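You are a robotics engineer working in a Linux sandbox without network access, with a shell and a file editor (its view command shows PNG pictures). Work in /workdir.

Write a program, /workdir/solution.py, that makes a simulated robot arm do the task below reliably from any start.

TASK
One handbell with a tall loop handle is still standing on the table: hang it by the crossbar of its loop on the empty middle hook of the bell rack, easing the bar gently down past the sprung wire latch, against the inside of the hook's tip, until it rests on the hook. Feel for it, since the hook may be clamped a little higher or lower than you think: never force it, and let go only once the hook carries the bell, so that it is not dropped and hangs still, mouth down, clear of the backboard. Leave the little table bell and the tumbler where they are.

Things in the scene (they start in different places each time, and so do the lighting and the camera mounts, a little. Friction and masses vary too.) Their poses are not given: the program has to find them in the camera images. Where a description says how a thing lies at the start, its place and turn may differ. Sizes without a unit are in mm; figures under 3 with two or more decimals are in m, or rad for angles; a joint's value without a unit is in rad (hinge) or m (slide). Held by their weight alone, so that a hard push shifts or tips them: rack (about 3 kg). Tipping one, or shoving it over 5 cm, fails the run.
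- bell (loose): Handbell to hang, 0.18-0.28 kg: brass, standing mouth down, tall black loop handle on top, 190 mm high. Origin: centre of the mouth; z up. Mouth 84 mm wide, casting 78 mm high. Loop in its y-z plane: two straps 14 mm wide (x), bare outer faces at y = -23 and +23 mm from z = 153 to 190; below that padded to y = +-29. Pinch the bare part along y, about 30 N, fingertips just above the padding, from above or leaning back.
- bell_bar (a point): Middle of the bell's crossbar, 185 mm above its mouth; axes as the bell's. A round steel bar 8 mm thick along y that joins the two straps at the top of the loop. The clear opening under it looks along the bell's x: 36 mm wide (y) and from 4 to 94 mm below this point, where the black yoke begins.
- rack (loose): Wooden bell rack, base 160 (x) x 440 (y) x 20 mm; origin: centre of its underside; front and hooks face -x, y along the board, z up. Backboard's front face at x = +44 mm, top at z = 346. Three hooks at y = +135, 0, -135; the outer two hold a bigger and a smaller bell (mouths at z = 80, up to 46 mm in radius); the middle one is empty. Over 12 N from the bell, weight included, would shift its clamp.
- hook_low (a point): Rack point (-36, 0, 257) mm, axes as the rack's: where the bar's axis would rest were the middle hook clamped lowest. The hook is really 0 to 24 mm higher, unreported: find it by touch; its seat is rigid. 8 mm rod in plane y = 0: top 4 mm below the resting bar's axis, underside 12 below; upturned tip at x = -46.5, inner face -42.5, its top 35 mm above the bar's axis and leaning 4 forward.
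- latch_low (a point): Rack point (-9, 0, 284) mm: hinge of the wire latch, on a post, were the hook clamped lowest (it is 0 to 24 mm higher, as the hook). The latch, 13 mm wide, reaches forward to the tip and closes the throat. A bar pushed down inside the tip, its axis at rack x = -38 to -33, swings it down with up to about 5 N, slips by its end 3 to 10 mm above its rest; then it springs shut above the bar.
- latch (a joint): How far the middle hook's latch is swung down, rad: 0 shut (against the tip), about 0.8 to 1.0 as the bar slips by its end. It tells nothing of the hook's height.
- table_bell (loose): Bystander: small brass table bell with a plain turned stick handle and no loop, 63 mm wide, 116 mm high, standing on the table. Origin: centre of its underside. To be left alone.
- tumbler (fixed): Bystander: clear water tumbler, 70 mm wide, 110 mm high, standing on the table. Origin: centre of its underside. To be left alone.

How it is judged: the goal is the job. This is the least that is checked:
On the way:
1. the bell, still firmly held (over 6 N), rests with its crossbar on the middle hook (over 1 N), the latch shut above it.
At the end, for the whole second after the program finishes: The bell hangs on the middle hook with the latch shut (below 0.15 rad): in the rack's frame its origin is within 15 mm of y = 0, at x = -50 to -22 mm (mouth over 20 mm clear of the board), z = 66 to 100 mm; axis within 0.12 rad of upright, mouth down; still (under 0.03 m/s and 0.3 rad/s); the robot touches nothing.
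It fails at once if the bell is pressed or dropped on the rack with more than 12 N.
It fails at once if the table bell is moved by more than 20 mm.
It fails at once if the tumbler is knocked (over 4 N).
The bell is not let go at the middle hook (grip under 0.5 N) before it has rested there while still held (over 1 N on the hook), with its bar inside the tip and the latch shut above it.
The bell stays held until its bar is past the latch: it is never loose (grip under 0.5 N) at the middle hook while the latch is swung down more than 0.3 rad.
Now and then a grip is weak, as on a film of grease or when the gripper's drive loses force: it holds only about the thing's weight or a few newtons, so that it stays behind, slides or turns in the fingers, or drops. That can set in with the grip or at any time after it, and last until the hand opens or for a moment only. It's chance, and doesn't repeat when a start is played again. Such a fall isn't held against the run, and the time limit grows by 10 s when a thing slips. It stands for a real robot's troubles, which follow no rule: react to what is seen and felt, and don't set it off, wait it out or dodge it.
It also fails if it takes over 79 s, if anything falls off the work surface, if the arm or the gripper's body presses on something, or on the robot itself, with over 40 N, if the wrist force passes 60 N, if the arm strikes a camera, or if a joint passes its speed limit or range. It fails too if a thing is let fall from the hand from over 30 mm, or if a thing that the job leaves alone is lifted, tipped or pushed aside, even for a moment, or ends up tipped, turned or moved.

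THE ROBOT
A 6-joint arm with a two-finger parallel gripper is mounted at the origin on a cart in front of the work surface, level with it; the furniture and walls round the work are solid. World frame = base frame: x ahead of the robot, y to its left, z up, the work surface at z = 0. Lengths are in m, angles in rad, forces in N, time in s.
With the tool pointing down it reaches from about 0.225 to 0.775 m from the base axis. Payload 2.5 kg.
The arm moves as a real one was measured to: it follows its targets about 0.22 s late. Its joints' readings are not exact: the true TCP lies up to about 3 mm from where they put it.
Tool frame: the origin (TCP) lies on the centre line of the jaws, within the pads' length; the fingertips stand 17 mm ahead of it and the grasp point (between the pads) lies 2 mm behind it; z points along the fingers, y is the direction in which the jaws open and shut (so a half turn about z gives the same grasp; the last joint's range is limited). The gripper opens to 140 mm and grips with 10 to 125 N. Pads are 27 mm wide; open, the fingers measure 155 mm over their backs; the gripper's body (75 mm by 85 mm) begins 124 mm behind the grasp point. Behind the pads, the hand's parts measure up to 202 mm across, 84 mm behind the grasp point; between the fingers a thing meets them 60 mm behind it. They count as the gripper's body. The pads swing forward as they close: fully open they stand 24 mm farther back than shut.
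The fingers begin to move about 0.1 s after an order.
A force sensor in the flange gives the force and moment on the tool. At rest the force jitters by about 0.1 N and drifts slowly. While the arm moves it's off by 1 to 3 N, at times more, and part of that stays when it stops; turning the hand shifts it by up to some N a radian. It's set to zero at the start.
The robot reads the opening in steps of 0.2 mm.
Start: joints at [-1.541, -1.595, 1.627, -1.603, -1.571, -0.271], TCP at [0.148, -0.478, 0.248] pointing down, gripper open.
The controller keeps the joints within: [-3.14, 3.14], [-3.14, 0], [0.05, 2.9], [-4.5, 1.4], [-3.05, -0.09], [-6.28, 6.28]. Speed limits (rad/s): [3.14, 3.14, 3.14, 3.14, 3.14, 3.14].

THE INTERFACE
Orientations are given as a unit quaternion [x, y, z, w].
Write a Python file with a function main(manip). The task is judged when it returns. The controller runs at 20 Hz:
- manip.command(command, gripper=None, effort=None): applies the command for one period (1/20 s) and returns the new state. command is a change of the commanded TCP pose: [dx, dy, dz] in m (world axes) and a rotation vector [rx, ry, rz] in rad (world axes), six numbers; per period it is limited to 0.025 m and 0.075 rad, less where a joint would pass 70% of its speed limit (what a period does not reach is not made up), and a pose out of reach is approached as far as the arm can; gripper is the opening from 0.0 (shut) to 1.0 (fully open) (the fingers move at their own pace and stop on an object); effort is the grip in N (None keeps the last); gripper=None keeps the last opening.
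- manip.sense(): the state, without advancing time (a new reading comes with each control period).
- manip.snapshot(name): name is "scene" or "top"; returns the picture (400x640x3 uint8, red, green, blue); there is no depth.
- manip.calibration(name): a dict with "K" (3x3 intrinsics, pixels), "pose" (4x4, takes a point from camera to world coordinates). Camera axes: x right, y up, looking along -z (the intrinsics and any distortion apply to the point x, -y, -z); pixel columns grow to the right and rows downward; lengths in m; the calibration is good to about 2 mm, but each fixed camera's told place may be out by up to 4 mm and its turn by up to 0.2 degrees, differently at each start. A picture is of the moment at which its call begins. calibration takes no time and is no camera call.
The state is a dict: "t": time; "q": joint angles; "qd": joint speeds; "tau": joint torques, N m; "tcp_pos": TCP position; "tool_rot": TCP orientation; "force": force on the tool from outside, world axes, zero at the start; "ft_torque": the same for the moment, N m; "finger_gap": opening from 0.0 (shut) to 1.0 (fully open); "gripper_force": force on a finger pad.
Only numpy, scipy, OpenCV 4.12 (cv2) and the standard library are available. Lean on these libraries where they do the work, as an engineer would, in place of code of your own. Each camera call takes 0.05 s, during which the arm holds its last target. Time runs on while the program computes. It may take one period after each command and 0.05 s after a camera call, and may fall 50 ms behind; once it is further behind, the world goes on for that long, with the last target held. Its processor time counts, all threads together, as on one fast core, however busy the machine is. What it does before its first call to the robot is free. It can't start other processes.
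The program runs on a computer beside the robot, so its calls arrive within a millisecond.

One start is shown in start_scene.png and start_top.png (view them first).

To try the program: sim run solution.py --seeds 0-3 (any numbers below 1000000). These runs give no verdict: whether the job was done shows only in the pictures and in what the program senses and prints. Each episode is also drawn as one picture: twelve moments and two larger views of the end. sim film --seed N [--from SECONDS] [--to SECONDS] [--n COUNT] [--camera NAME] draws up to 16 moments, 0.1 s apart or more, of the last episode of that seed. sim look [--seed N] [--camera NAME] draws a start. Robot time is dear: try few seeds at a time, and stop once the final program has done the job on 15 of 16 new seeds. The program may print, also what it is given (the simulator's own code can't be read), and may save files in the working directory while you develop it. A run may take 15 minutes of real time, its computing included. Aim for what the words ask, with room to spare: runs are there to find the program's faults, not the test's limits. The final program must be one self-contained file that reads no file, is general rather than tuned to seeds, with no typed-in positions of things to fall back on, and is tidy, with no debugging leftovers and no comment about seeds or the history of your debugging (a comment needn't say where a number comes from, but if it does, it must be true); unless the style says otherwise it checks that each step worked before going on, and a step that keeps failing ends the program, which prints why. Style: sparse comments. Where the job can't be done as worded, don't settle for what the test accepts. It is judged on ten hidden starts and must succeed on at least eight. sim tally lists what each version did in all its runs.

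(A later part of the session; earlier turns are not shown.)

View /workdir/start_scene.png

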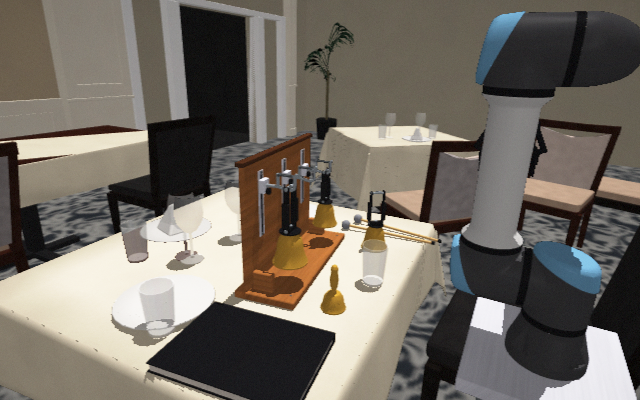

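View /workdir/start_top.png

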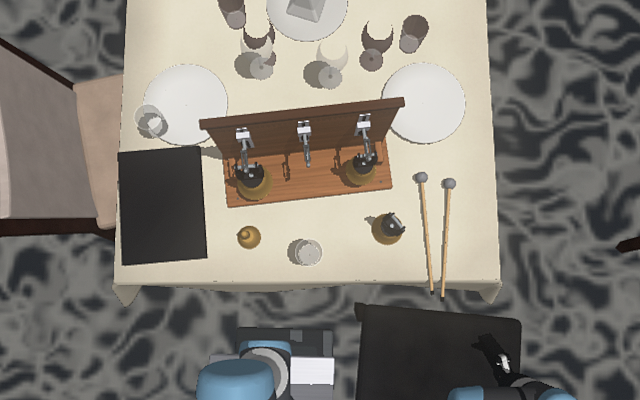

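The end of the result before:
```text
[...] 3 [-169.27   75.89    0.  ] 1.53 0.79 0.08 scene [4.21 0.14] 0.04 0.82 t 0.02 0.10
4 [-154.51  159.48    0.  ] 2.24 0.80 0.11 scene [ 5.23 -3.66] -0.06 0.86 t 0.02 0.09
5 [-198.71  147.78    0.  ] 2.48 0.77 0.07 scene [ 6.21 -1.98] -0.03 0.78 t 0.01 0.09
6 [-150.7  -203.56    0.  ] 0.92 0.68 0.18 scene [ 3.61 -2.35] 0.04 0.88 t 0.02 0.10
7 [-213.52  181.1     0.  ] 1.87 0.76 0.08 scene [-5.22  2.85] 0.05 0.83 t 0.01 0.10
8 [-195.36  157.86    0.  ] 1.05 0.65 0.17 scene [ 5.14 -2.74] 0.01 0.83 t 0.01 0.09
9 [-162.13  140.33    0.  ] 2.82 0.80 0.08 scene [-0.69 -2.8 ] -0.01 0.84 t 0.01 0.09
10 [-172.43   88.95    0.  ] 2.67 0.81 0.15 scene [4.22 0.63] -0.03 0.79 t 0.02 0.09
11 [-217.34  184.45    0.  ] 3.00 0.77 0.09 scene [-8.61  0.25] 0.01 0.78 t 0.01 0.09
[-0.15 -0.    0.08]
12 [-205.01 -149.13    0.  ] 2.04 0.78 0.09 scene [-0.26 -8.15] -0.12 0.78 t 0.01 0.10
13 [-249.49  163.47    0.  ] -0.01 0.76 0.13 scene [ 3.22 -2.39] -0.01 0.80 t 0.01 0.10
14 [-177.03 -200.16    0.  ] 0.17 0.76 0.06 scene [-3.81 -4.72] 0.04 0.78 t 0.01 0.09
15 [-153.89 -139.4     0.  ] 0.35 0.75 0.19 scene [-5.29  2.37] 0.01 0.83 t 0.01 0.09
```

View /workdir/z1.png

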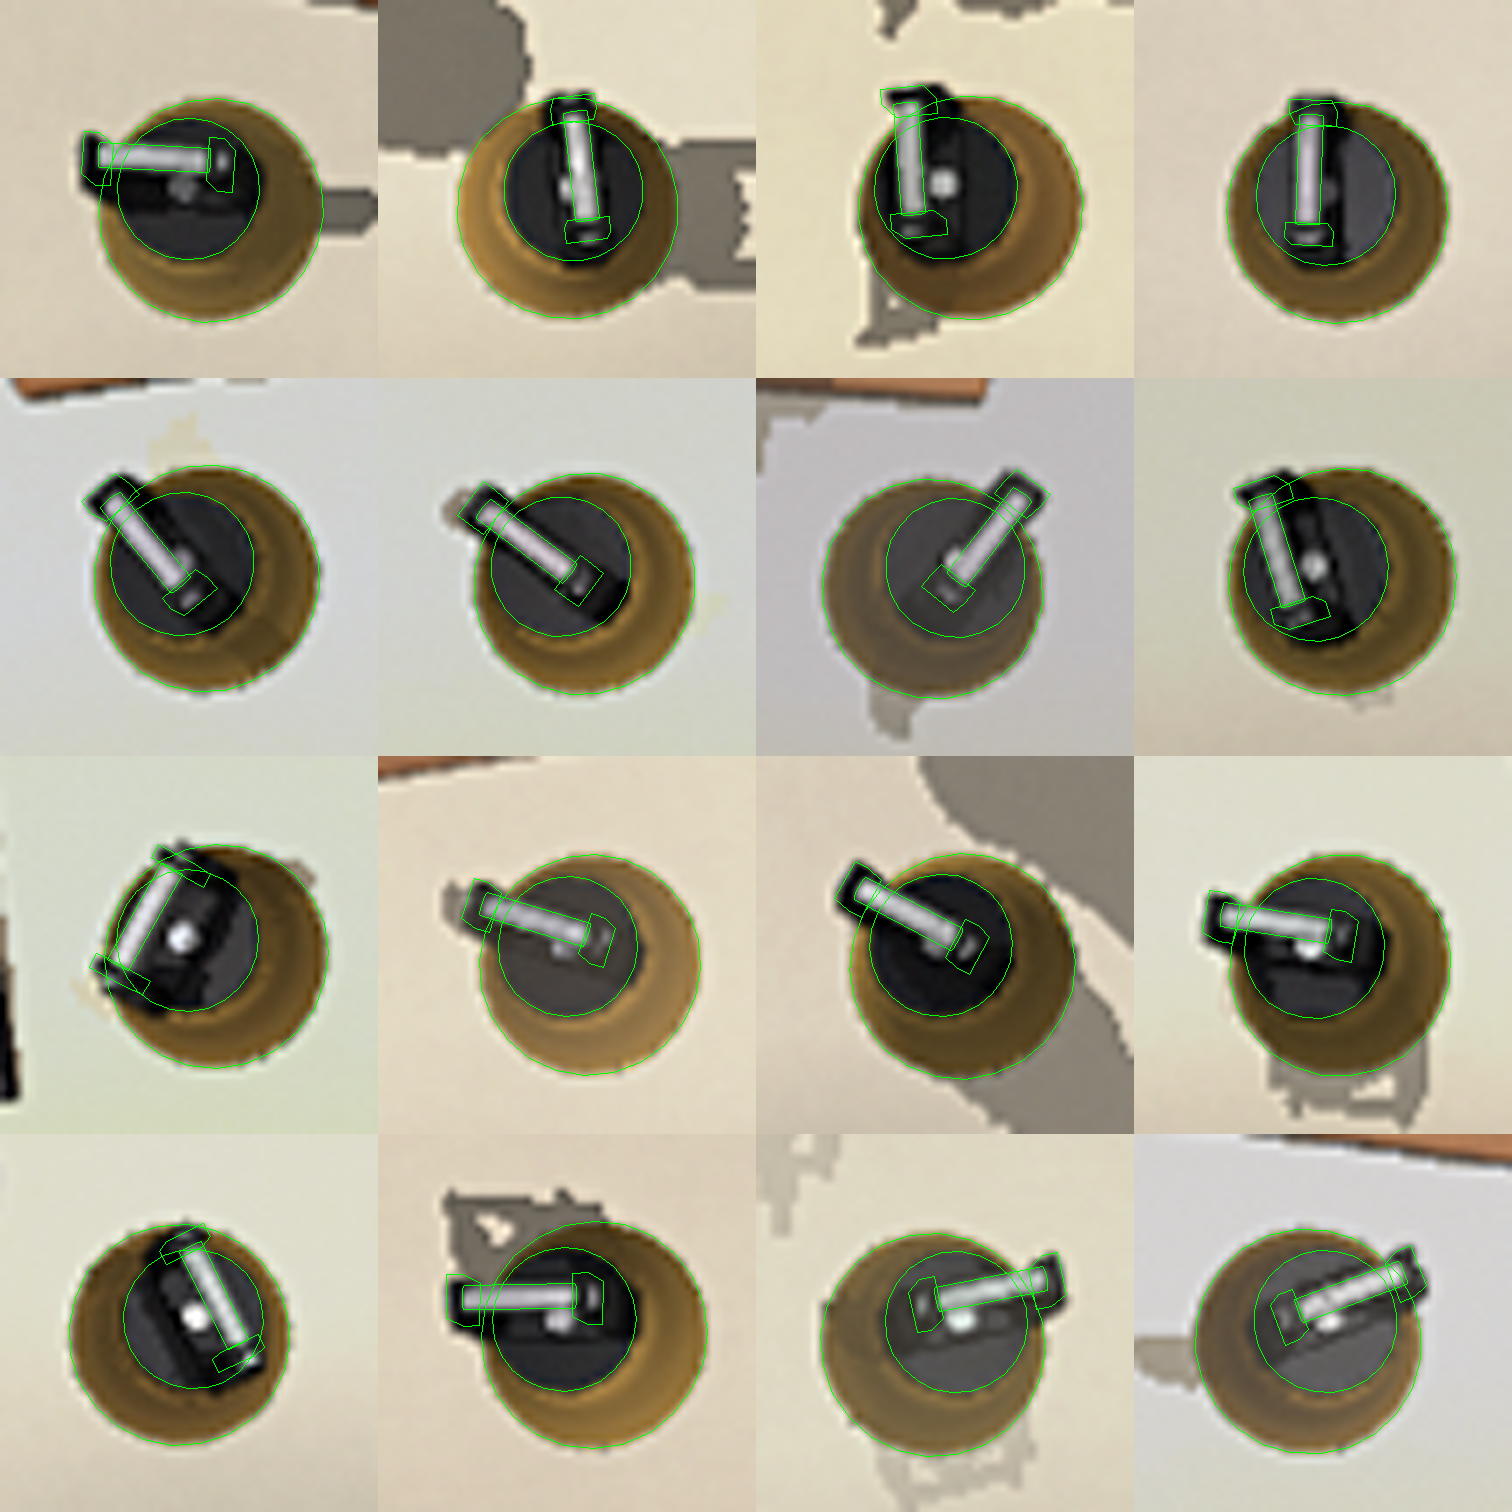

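```bash
cd /workdir; cat vis.py > ex.py; cat >> ex.py <<'E'
import pickle
DT=.05
class Arm:
    def __init__(s,m):
        s.m=m;s.s=m.sense();s.pos=np.array(s.s['tcp_pos']);s.axes=Rotation.from_quat(s.s['tool_rot']).as_matrix();s.log=[];s.tag=''
    def step(s,d=np.zeros(3),r=np.zeros(3),**k):
        s.s=s.m.command([*d,*r],**k);s.pos=s.pos+d;s.axes=Rotation.from_rotvec(r).as_matrix()@s.axes
        s.log.append(dict(s.s,cmd=s.pos.copy(),tag=s.tag))
    def wait(s,t,**k):
        for _ in range(round(t/DT)): s.step(**k)
    def move(s,p,axes=None,v=.25,w=1.1,**k):
        d=p-s.pos;r=np.zeros(3) if axes is None else Rotation.from_matrix(axes@s.axes.T).as_rotvec()
        T=max(1.57*np.linalg.norm(d)/v,1.2*np.linalg.norm(r)/w*1.1,np.sqrt(5*np.linalg.norm(d)/1.0),.2);n=int(np.ceil(T/DT))
        for f in np.diff(.5-.5*np.cos(np.linspace(0,np.pi,n+1))): s.step(d*f,r*f,**k)
    def feel(s,u,dist,v,thr=2.5):
        F=[s.s['force']]*8
        for i in range(int(dist/v/DT)):
            s.step(u*v*DT);F.append(s.s['force'])
            if (np.mean(F[-8:-4],0)-F[-1])@u>thr: return True
        return False
def main(m):
    V=lambda n:View(m.snapshot(n),m.calibration(n))
    pics={}
    def pic(k): pics[k]=dict(s=a.s,**{n:m.snapshot(n) for n in('top','scene')},**{n+'_c':m.calibration(n) for n in('top','scene')})
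    top=V('top');rack=find_rack(top);bell=find_bell(top,rack)[0];a=Arm(m);pic('start')
    def hand(f):
        A=f.axes@np.diag([1,-1,-1]);return A if A[:,0]@a.axes[:,0]>0 else A@np.diag([-1,-1,1])
    a.tag='go';a.move(bell.world([0,0,.24]),hand(bell),v=.4,gripper=.53,effort=30);a.wait(.3)
    a.tag='down';a.move(bell.world([0,0,.174]),v=.1);a.wait(.5);pic('down')
    a.tag='close';a.wait(1.2,gripper=0);print(a.s['finger_gap']*140,a.s['gripper_force'])
    a.tag='lift';a.move(bell.world([0,0,.315]),v=.2);a.wait(.5);pic('lift')
    B=lambda x,y,z:rack.world(np.array([x,y,z-11])*MM)
    a.tag='carry';a.move(B(-80,0,326),hand(rack));a.wait(.5);pic('front')
    a.move(B(-72,0,283),v=.08);a.wait(1);pic('low')
    ux,uy,uz=rack.axes.T
    L=lambda:print(a.tag,a.s['t'],(rack.local(a.s['tcp_pos'])*1e3+[0,0,11]).round(2),(rack.local(a.pos)*1e3+[0,0,11]).round(2),a.s['force'])
    a.tag='x';print(a.feel(ux,.035,.004,2));L();c=a.s['tcp_pos'].copy();a.tag='xhold';a.wait(1);L();pic('x')
    a.tag='back';a.move(c-ux*.006);a.move(a.pos+uz*.045,v=.08);x=rack.local(c)[0]*1e3
    a.move(B(x+4.5,0,328));a.wait(1)
    a.tag='z';print(a.feel(-uz,.045,.004,2));L();c=a.s['tcp_pos'].copy();a.tag='zhold';a.wait(1);L();pic('z')
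    z=rack.local(c)[2]*1e3+11
    a.tag='up';a.move(B(x+4.5,0,z+4));a.wait(.6)
    for sg in(1,-1):
        a.tag='y';print(a.feel(sg*uy,.025,.006,2));L();a.tag='yhold';a.wait(.8);L();a.tag='yb';a.move(B(x+4.5,0,z+4));a.wait(.6)
    a.move(B(x+19.5,0,z+3));a.wait(.8);pic('over');f0=a.s['force']
    a.tag='latch'
    for i in range(330):
        a.step(-uz*.003*DT)
        if np.linalg.norm(a.s['force']-f0)>7:break
    L();a.tag='seat';a.step(uz*.0005);a.wait(1);L();pic('seat')
    a.tag='open';a.wait(1,gripper=.55);a.tag='away';a.move(a.pos+uz*.08);a.wait(1);pic('end')
    pickle.dump((a.log,pics,rack.pos,rack.axes,bell.pos,bell.axes),open('data/ex.pkl','wb'))
E
sim run ex.py --seeds 0-0; ls pics; python3 -c "import matplotlib"
```

```text
seed 0: ran (54.33 s, 0.12 s of it while the program computed)
  peaks (forces smoothed over 0.04 s; joint_speed as a share of its limit): {'wrist_N': 7.16, 'joint_speed': 0.33}
  printed:
    45.26 30.54236277937889
    True
    x 16.225 [-5.3920e+01  3.0000e-02  2.8274e+02] [-52.8  -0.  283. ] [-12.15178344  -2.86182212  -1.88798354]
    xhold 17.225 [-5.339e+01  3.000e-02  2.827e+02] [-52.8  -0.  283. ] [-15.3806654   -2.60766238  -1.10335657]
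    True
    z 23.075 [-4.9430e+01  1.0000e-02  3.1518e+02] [-49.42   0.   314.4 ] [-9.39918129 -3.89036566  0.67809368]
    zhold 24.075 [-4.9290e+01 -1.0000e-02  3.1479e+02] [-49.42   0.   314.4 ] [-9.41177454 -3.35546478  3.73597514]
    True
    y 27.725 [-49.49  14.92 318.96] [-49.42  16.5  319.18] [-10.19447863  -6.66548888  -2.84296584]
    yhold 28.525 [-49.59  15.82 318.96] [-49.42  16.5  319.18] [-11.62335648  -7.94946175  -2.27459165]
    True
    y 31.825 [-49.49 -12.83 318.96] [-49.42 -14.4  319.18] [-8.72419079 -0.27093508 -1.92570371]
    yhold 32.625 [-49.54 -13.4  318.92] [-49.42 -14.4  319.18] [-8.97564758  3.30309307 -1.77685271]
    latch 49.125 [-34.37  -0.   275.99] [-34.42  -0.   274.98] [-10.4675873   -2.89395527   5.60930634]
    seat 50.175 [-34.37  -0.   275.96] [-34.42  -0.   275.48] [-10.69951374  -2.87183222   5.46572517]
seed 0 drawn, picture: /workdir/pics/film_17_0.png
1 run
film_17_0.png
look_1.png
Traceback (most recent call last):
  File "<string>", line 1, in <module>
    import matplotlib
ModuleNotFoundError: No module named 'matplotlib'
```

View /workdir/pics/film_17_0.png

```bash
cd /workdir; cat > plot.py <<'E'
import cv2,numpy as np
def plot(t,rows,fn,tags=None,W=1900,H=230):
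    im=np.full((H*len(rows),W,3),255,np.uint8);X=lambda t_:(50+(t_-t[0])/(t[-1]-t[0])*(W-60))
    for k,(name,Y) in enumerate(rows):
        Y=np.array(Y).reshape(len(t),-1);lo,hi=Y.min(),Y.max()+1e-9;f=lambda y:k*H+H-15-(y-lo)/(hi-lo)*(H-30)
        st=10**np.floor(np.log10((hi-lo)/2.5));st*=2 if (hi-lo)/st>12 else 1
        for g in np.arange(np.ceil(lo/st)*st,hi,st):
            cv2.line(im,(50,int(f(g))),(W,int(f(g))),(225,225,225));cv2.putText(im,'%.3g'%g,(0,int(f(g))+4),0,.38,(0,0,0))
        for j in range(Y.shape[1]): cv2.polylines(im,[np.c_[X(t),f(Y[:,j])].astype(np.int32)],False,[(0,0,255),(0,160,0),(255,0,0)][j%3],1,cv2.LINE_AA)
        cv2.putText(im,name,(60,k*H+25),0,.6,(0,0,0))
    for s in range(int(t[0])+1,int(t[-1])+1): cv2.putText(im,str(s),(int(X(s))-5,H*len(rows)-2),0,.35,(0,0,0))
    if tags:
        for i in range(1,len(t)):
            if tags[i]!=tags[i-1]: cv2.line(im,(int(X(t[i])),0),(int(X(t[i])),H*len(rows)),(190,190,190));cv2.putText(im,tags[i],(int(X(t[i])),10+i%3*10),0,.4,(0,0,0))
    cv2.imwrite(fn,im)
E
cat > t5.py <<'E'
import pickle;from plot import *
np.set_printoptions(precision=2,suppress=True,linewidth=170)
log,pics,rp,ra,bp,ba=pickle.load(open('data/ex.pkl','rb'))
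g=lambda k:np.array([l[k] for l in log]);t=g('t');F=g('force')@ra;P=(g('tcp_pos')-rp)@ra*1e3+[0,0,11];C=(g('cmd')-rp)@ra*1e3+[0,0,11];M=g('ft_torque')@ra;tags=[l['tag'] for l in log]
plot(t,[('Fx',F[:,0]),('Fy',F[:,1]),('Fz',F[:,2]),('M',M),('err',np.clip(C-P,-3,3)),('grip',g('gripper_force'))],'z1.png',tags)
for a,b in((15.8,16.8),(22.7,23.6)):
  for i in np.nonzero((t>a)&(t<b))[0]: print('%.2f'%t[i],P[i],C[i],F[i],M[i]*100)
cv2.imwrite('z2.png',np.vstack([np.hstack([cv2.resize(pics[k][n][sl][:,:,::-1],None,fx=2,fy=2,interpolation=2) for k in('lift','front','x','seat')]) for n,sl in(('top',np.s_[60:300,200:420]),('scene',np.s_[80:320,200:420]))]))
E
python3 t5.py
```

View /workdir/z1.png

View /workdir/z2.png

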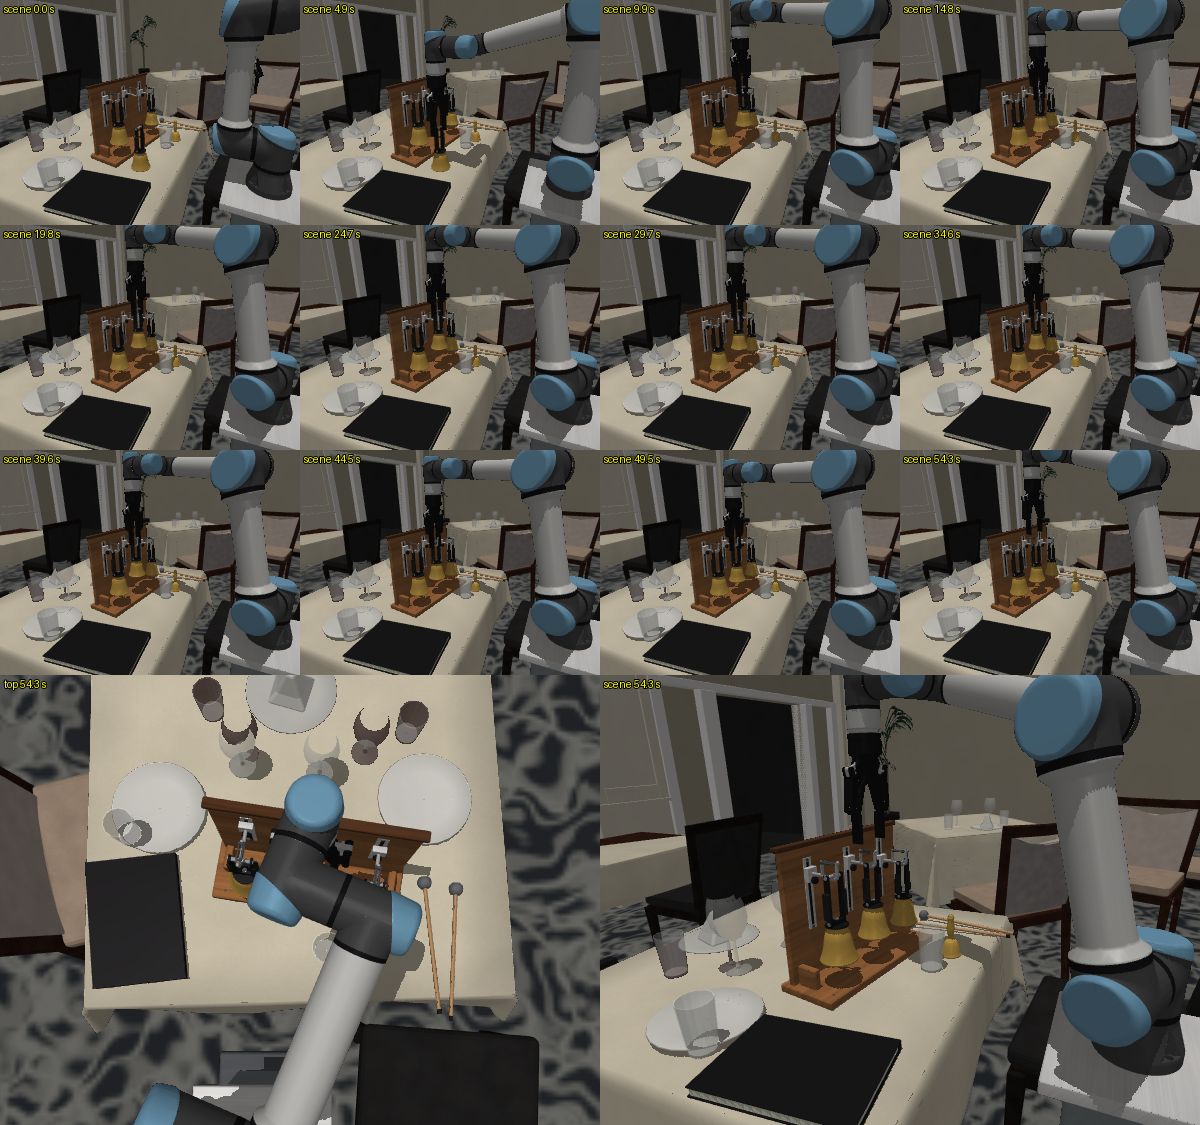

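```text
15.82 [-55.34   0.02 282.79] [-54.4  -0.  283. ] [-9.2  -4.93 -2.58] [-17.16  31.16   7.38]
15.88 [-55.14   0.02 282.79] [-54.2  -0.  283. ] [-9.28 -4.9  -2.13] [-17.7   31.48   7.46]
15.93 [-54.94   0.02 282.79] [-54.  -0. 283.] [-9.31 -4.56 -2.68] [-16.16  32.15   6.6 ]
15.97 [-54.74   0.02 282.79] [-53.8  -0.  283. ] [-9.5  -4.32 -2.35] [-14.87  31.25   7.11]
16.02 [-54.54   0.02 282.79] [-53.6  -0.  283. ] [-9.09 -4.9  -2.18] [-15.9   30.96   7.66]
16.07 [-54.34   0.02 282.79] [-53.4  -0.  283. ] [-9.34 -4.66 -2.12] [-16.3   30.17   7.82]
16.12 [-54.16   0.02 282.78] [-53.2  -0.  283. ] [-9.79 -4.56 -2.46] [-15.81  50.53   7.31]
16.18 [-54.03   0.03 282.76] [-53.  -0. 283.] [-10.89  -4.65  -1.96] [-15.49  77.38   7.26]
16.23 [-53.92   0.03 282.74] [-52.8  -0.  283. ] [-11.6   -4.62  -1.89] [-15.21 106.01   7.14]
16.27 [-53.8    0.02 282.73] [-52.8  -0.  283. ] [-12.64  -4.69  -1.41] [-15.06 133.96   7.39]
16.32 [-53.7    0.03 282.7 ] [-52.8  -0.  283. ] [-13.73  -4.78  -1.21] [-15.05 159.17   8.48]
16.38 [-53.61   0.03 282.7 ] [-52.8  -0.  283. ] [-14.31  -4.99  -1.35] [-15.87 175.79   8.49]
16.43 [-53.55   0.03 282.69] [-52.8  -0.  283. ] [-14.51  -4.67  -1.13] [-16.2  185.22   7.66]
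16.48 [-53.49   0.04 282.69] [-52.8  -0.  283. ] [-14.66  -4.47  -1.12] [-15.58 192.16   7.47]
16.52 [-53.46   0.02 282.69] [-52.8  -0.  283. ] [-14.72  -4.57  -1.05] [-16.42 194.21   7.55]
16.57 [-53.43   0.03 282.69] [-52.8  -0.  283. ] [-14.78  -4.67  -1.22] [-16.14 197.92   7.44]
16.62 [-53.42   0.03 282.69] [-52.8  -0.  283. ] [-14.78  -4.67  -1.11] [-16.   199.73   7.31]
16.68 [-53.41   0.03 282.69] [-52.8  -0.  283. ] [-14.78  -4.66  -1.04] [-15.34 200.51   8.01]
16.73 [-53.4    0.03 282.69] [-52.8  -0.  283. ] [-14.83  -4.54  -1.28] [-14.85 201.32   8.1 ]
16.77 [-53.4    0.03 282.7 ] [-52.8  -0.  283. ] [-14.86  -4.64  -1.06] [-15.81 202.25   8.15]
22.73 [-49.48   0.02 316.45] [-49.42   0.   315.8 ] [-8.87 -5.01 -2.33] [-16.54  29.71   6.8 ]
22.77 [-49.49   0.02 316.25] [-49.42   0.   315.6 ] [-8.68 -4.88 -2.27] [-15.83  29.2    6.91]
22.82 [-49.48   0.02 316.05] [-49.42   0.   315.4 ] [-8.79 -4.02 -2.25] [-15.29  29.46   7.17]
22.88 [-49.49   0.02 315.85] [-49.42   0.   315.2 ] [-8.99 -4.24 -1.88] [-15.76  28.86   6.87]
22.93 [-49.49   0.02 315.65] [-49.42   0.   315.  ] [-8.74 -4.43 -1.69] [-15.99  29.11   6.49]
22.98 [-49.48   0.02 315.46] [-49.42   0.   314.8 ] [-8.76 -4.53 -1.35] [-16.26  29.26   6.92]
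23.02 [-49.46   0.02 315.3 ] [-49.42   0.   314.6 ] [-8.91 -4.82 -0.36] [-15.19  31.73   7.07]
23.07 [-49.43   0.01 315.18] [-49.42   0.   314.4 ] [-8.72 -5.23  0.68] [-15.24  32.89   6.6 ]
23.12 [-49.4    0.   315.07] [-49.42   0.   314.4 ] [-9.01 -5.11  1.75] [-15.65  31.89   6.92]
23.18 [-49.37  -0.   314.98] [-49.42   0.   314.4 ] [-9.09 -4.95  2.17] [-15.14  33.73   6.79]
23.23 [-49.35  -0.01 314.91] [-49.42   0.   314.4 ] [-9.32 -4.59  2.86] [-14.23  34.33   6.47]
23.27 [-49.33  -0.01 314.87] [-49.42   0.   314.4 ] [-9.11 -4.65  3.02] [-14.63  34.36   7.57]
23.32 [-49.32  -0.02 314.84] [-49.42   0.   314.4 ] [-9.23 -4.82  3.48] [-13.71  33.27   7.67]
23.38 [-49.31  -0.02 314.82] [-49.42   0.   314.4 ] [-9.09 -4.66  3.52] [-14.07  33.23   6.59]
23.43 [-49.3   -0.02 314.81] [-49.42   0.   314.4 ] [-8.75 -4.84  3.81] [-13.96  32.68   6.83]
23.48 [-49.3   -0.02 314.81] [-49.42   0.   314.4 ] [-8.92 -5.01  3.85] [-13.87  33.56   7.13]
23.52 [-49.29  -0.02 314.8 ] [-49.42   0.   314.4 ] [-9.08 -4.75  4.11] [-13.28  32.85   7.83]
23.57 [-49.29  -0.02 314.79] [-49.42   0.   314.4 ] [-9.03 -4.77  4.03] [-14.33  32.52   7.3 ]
```

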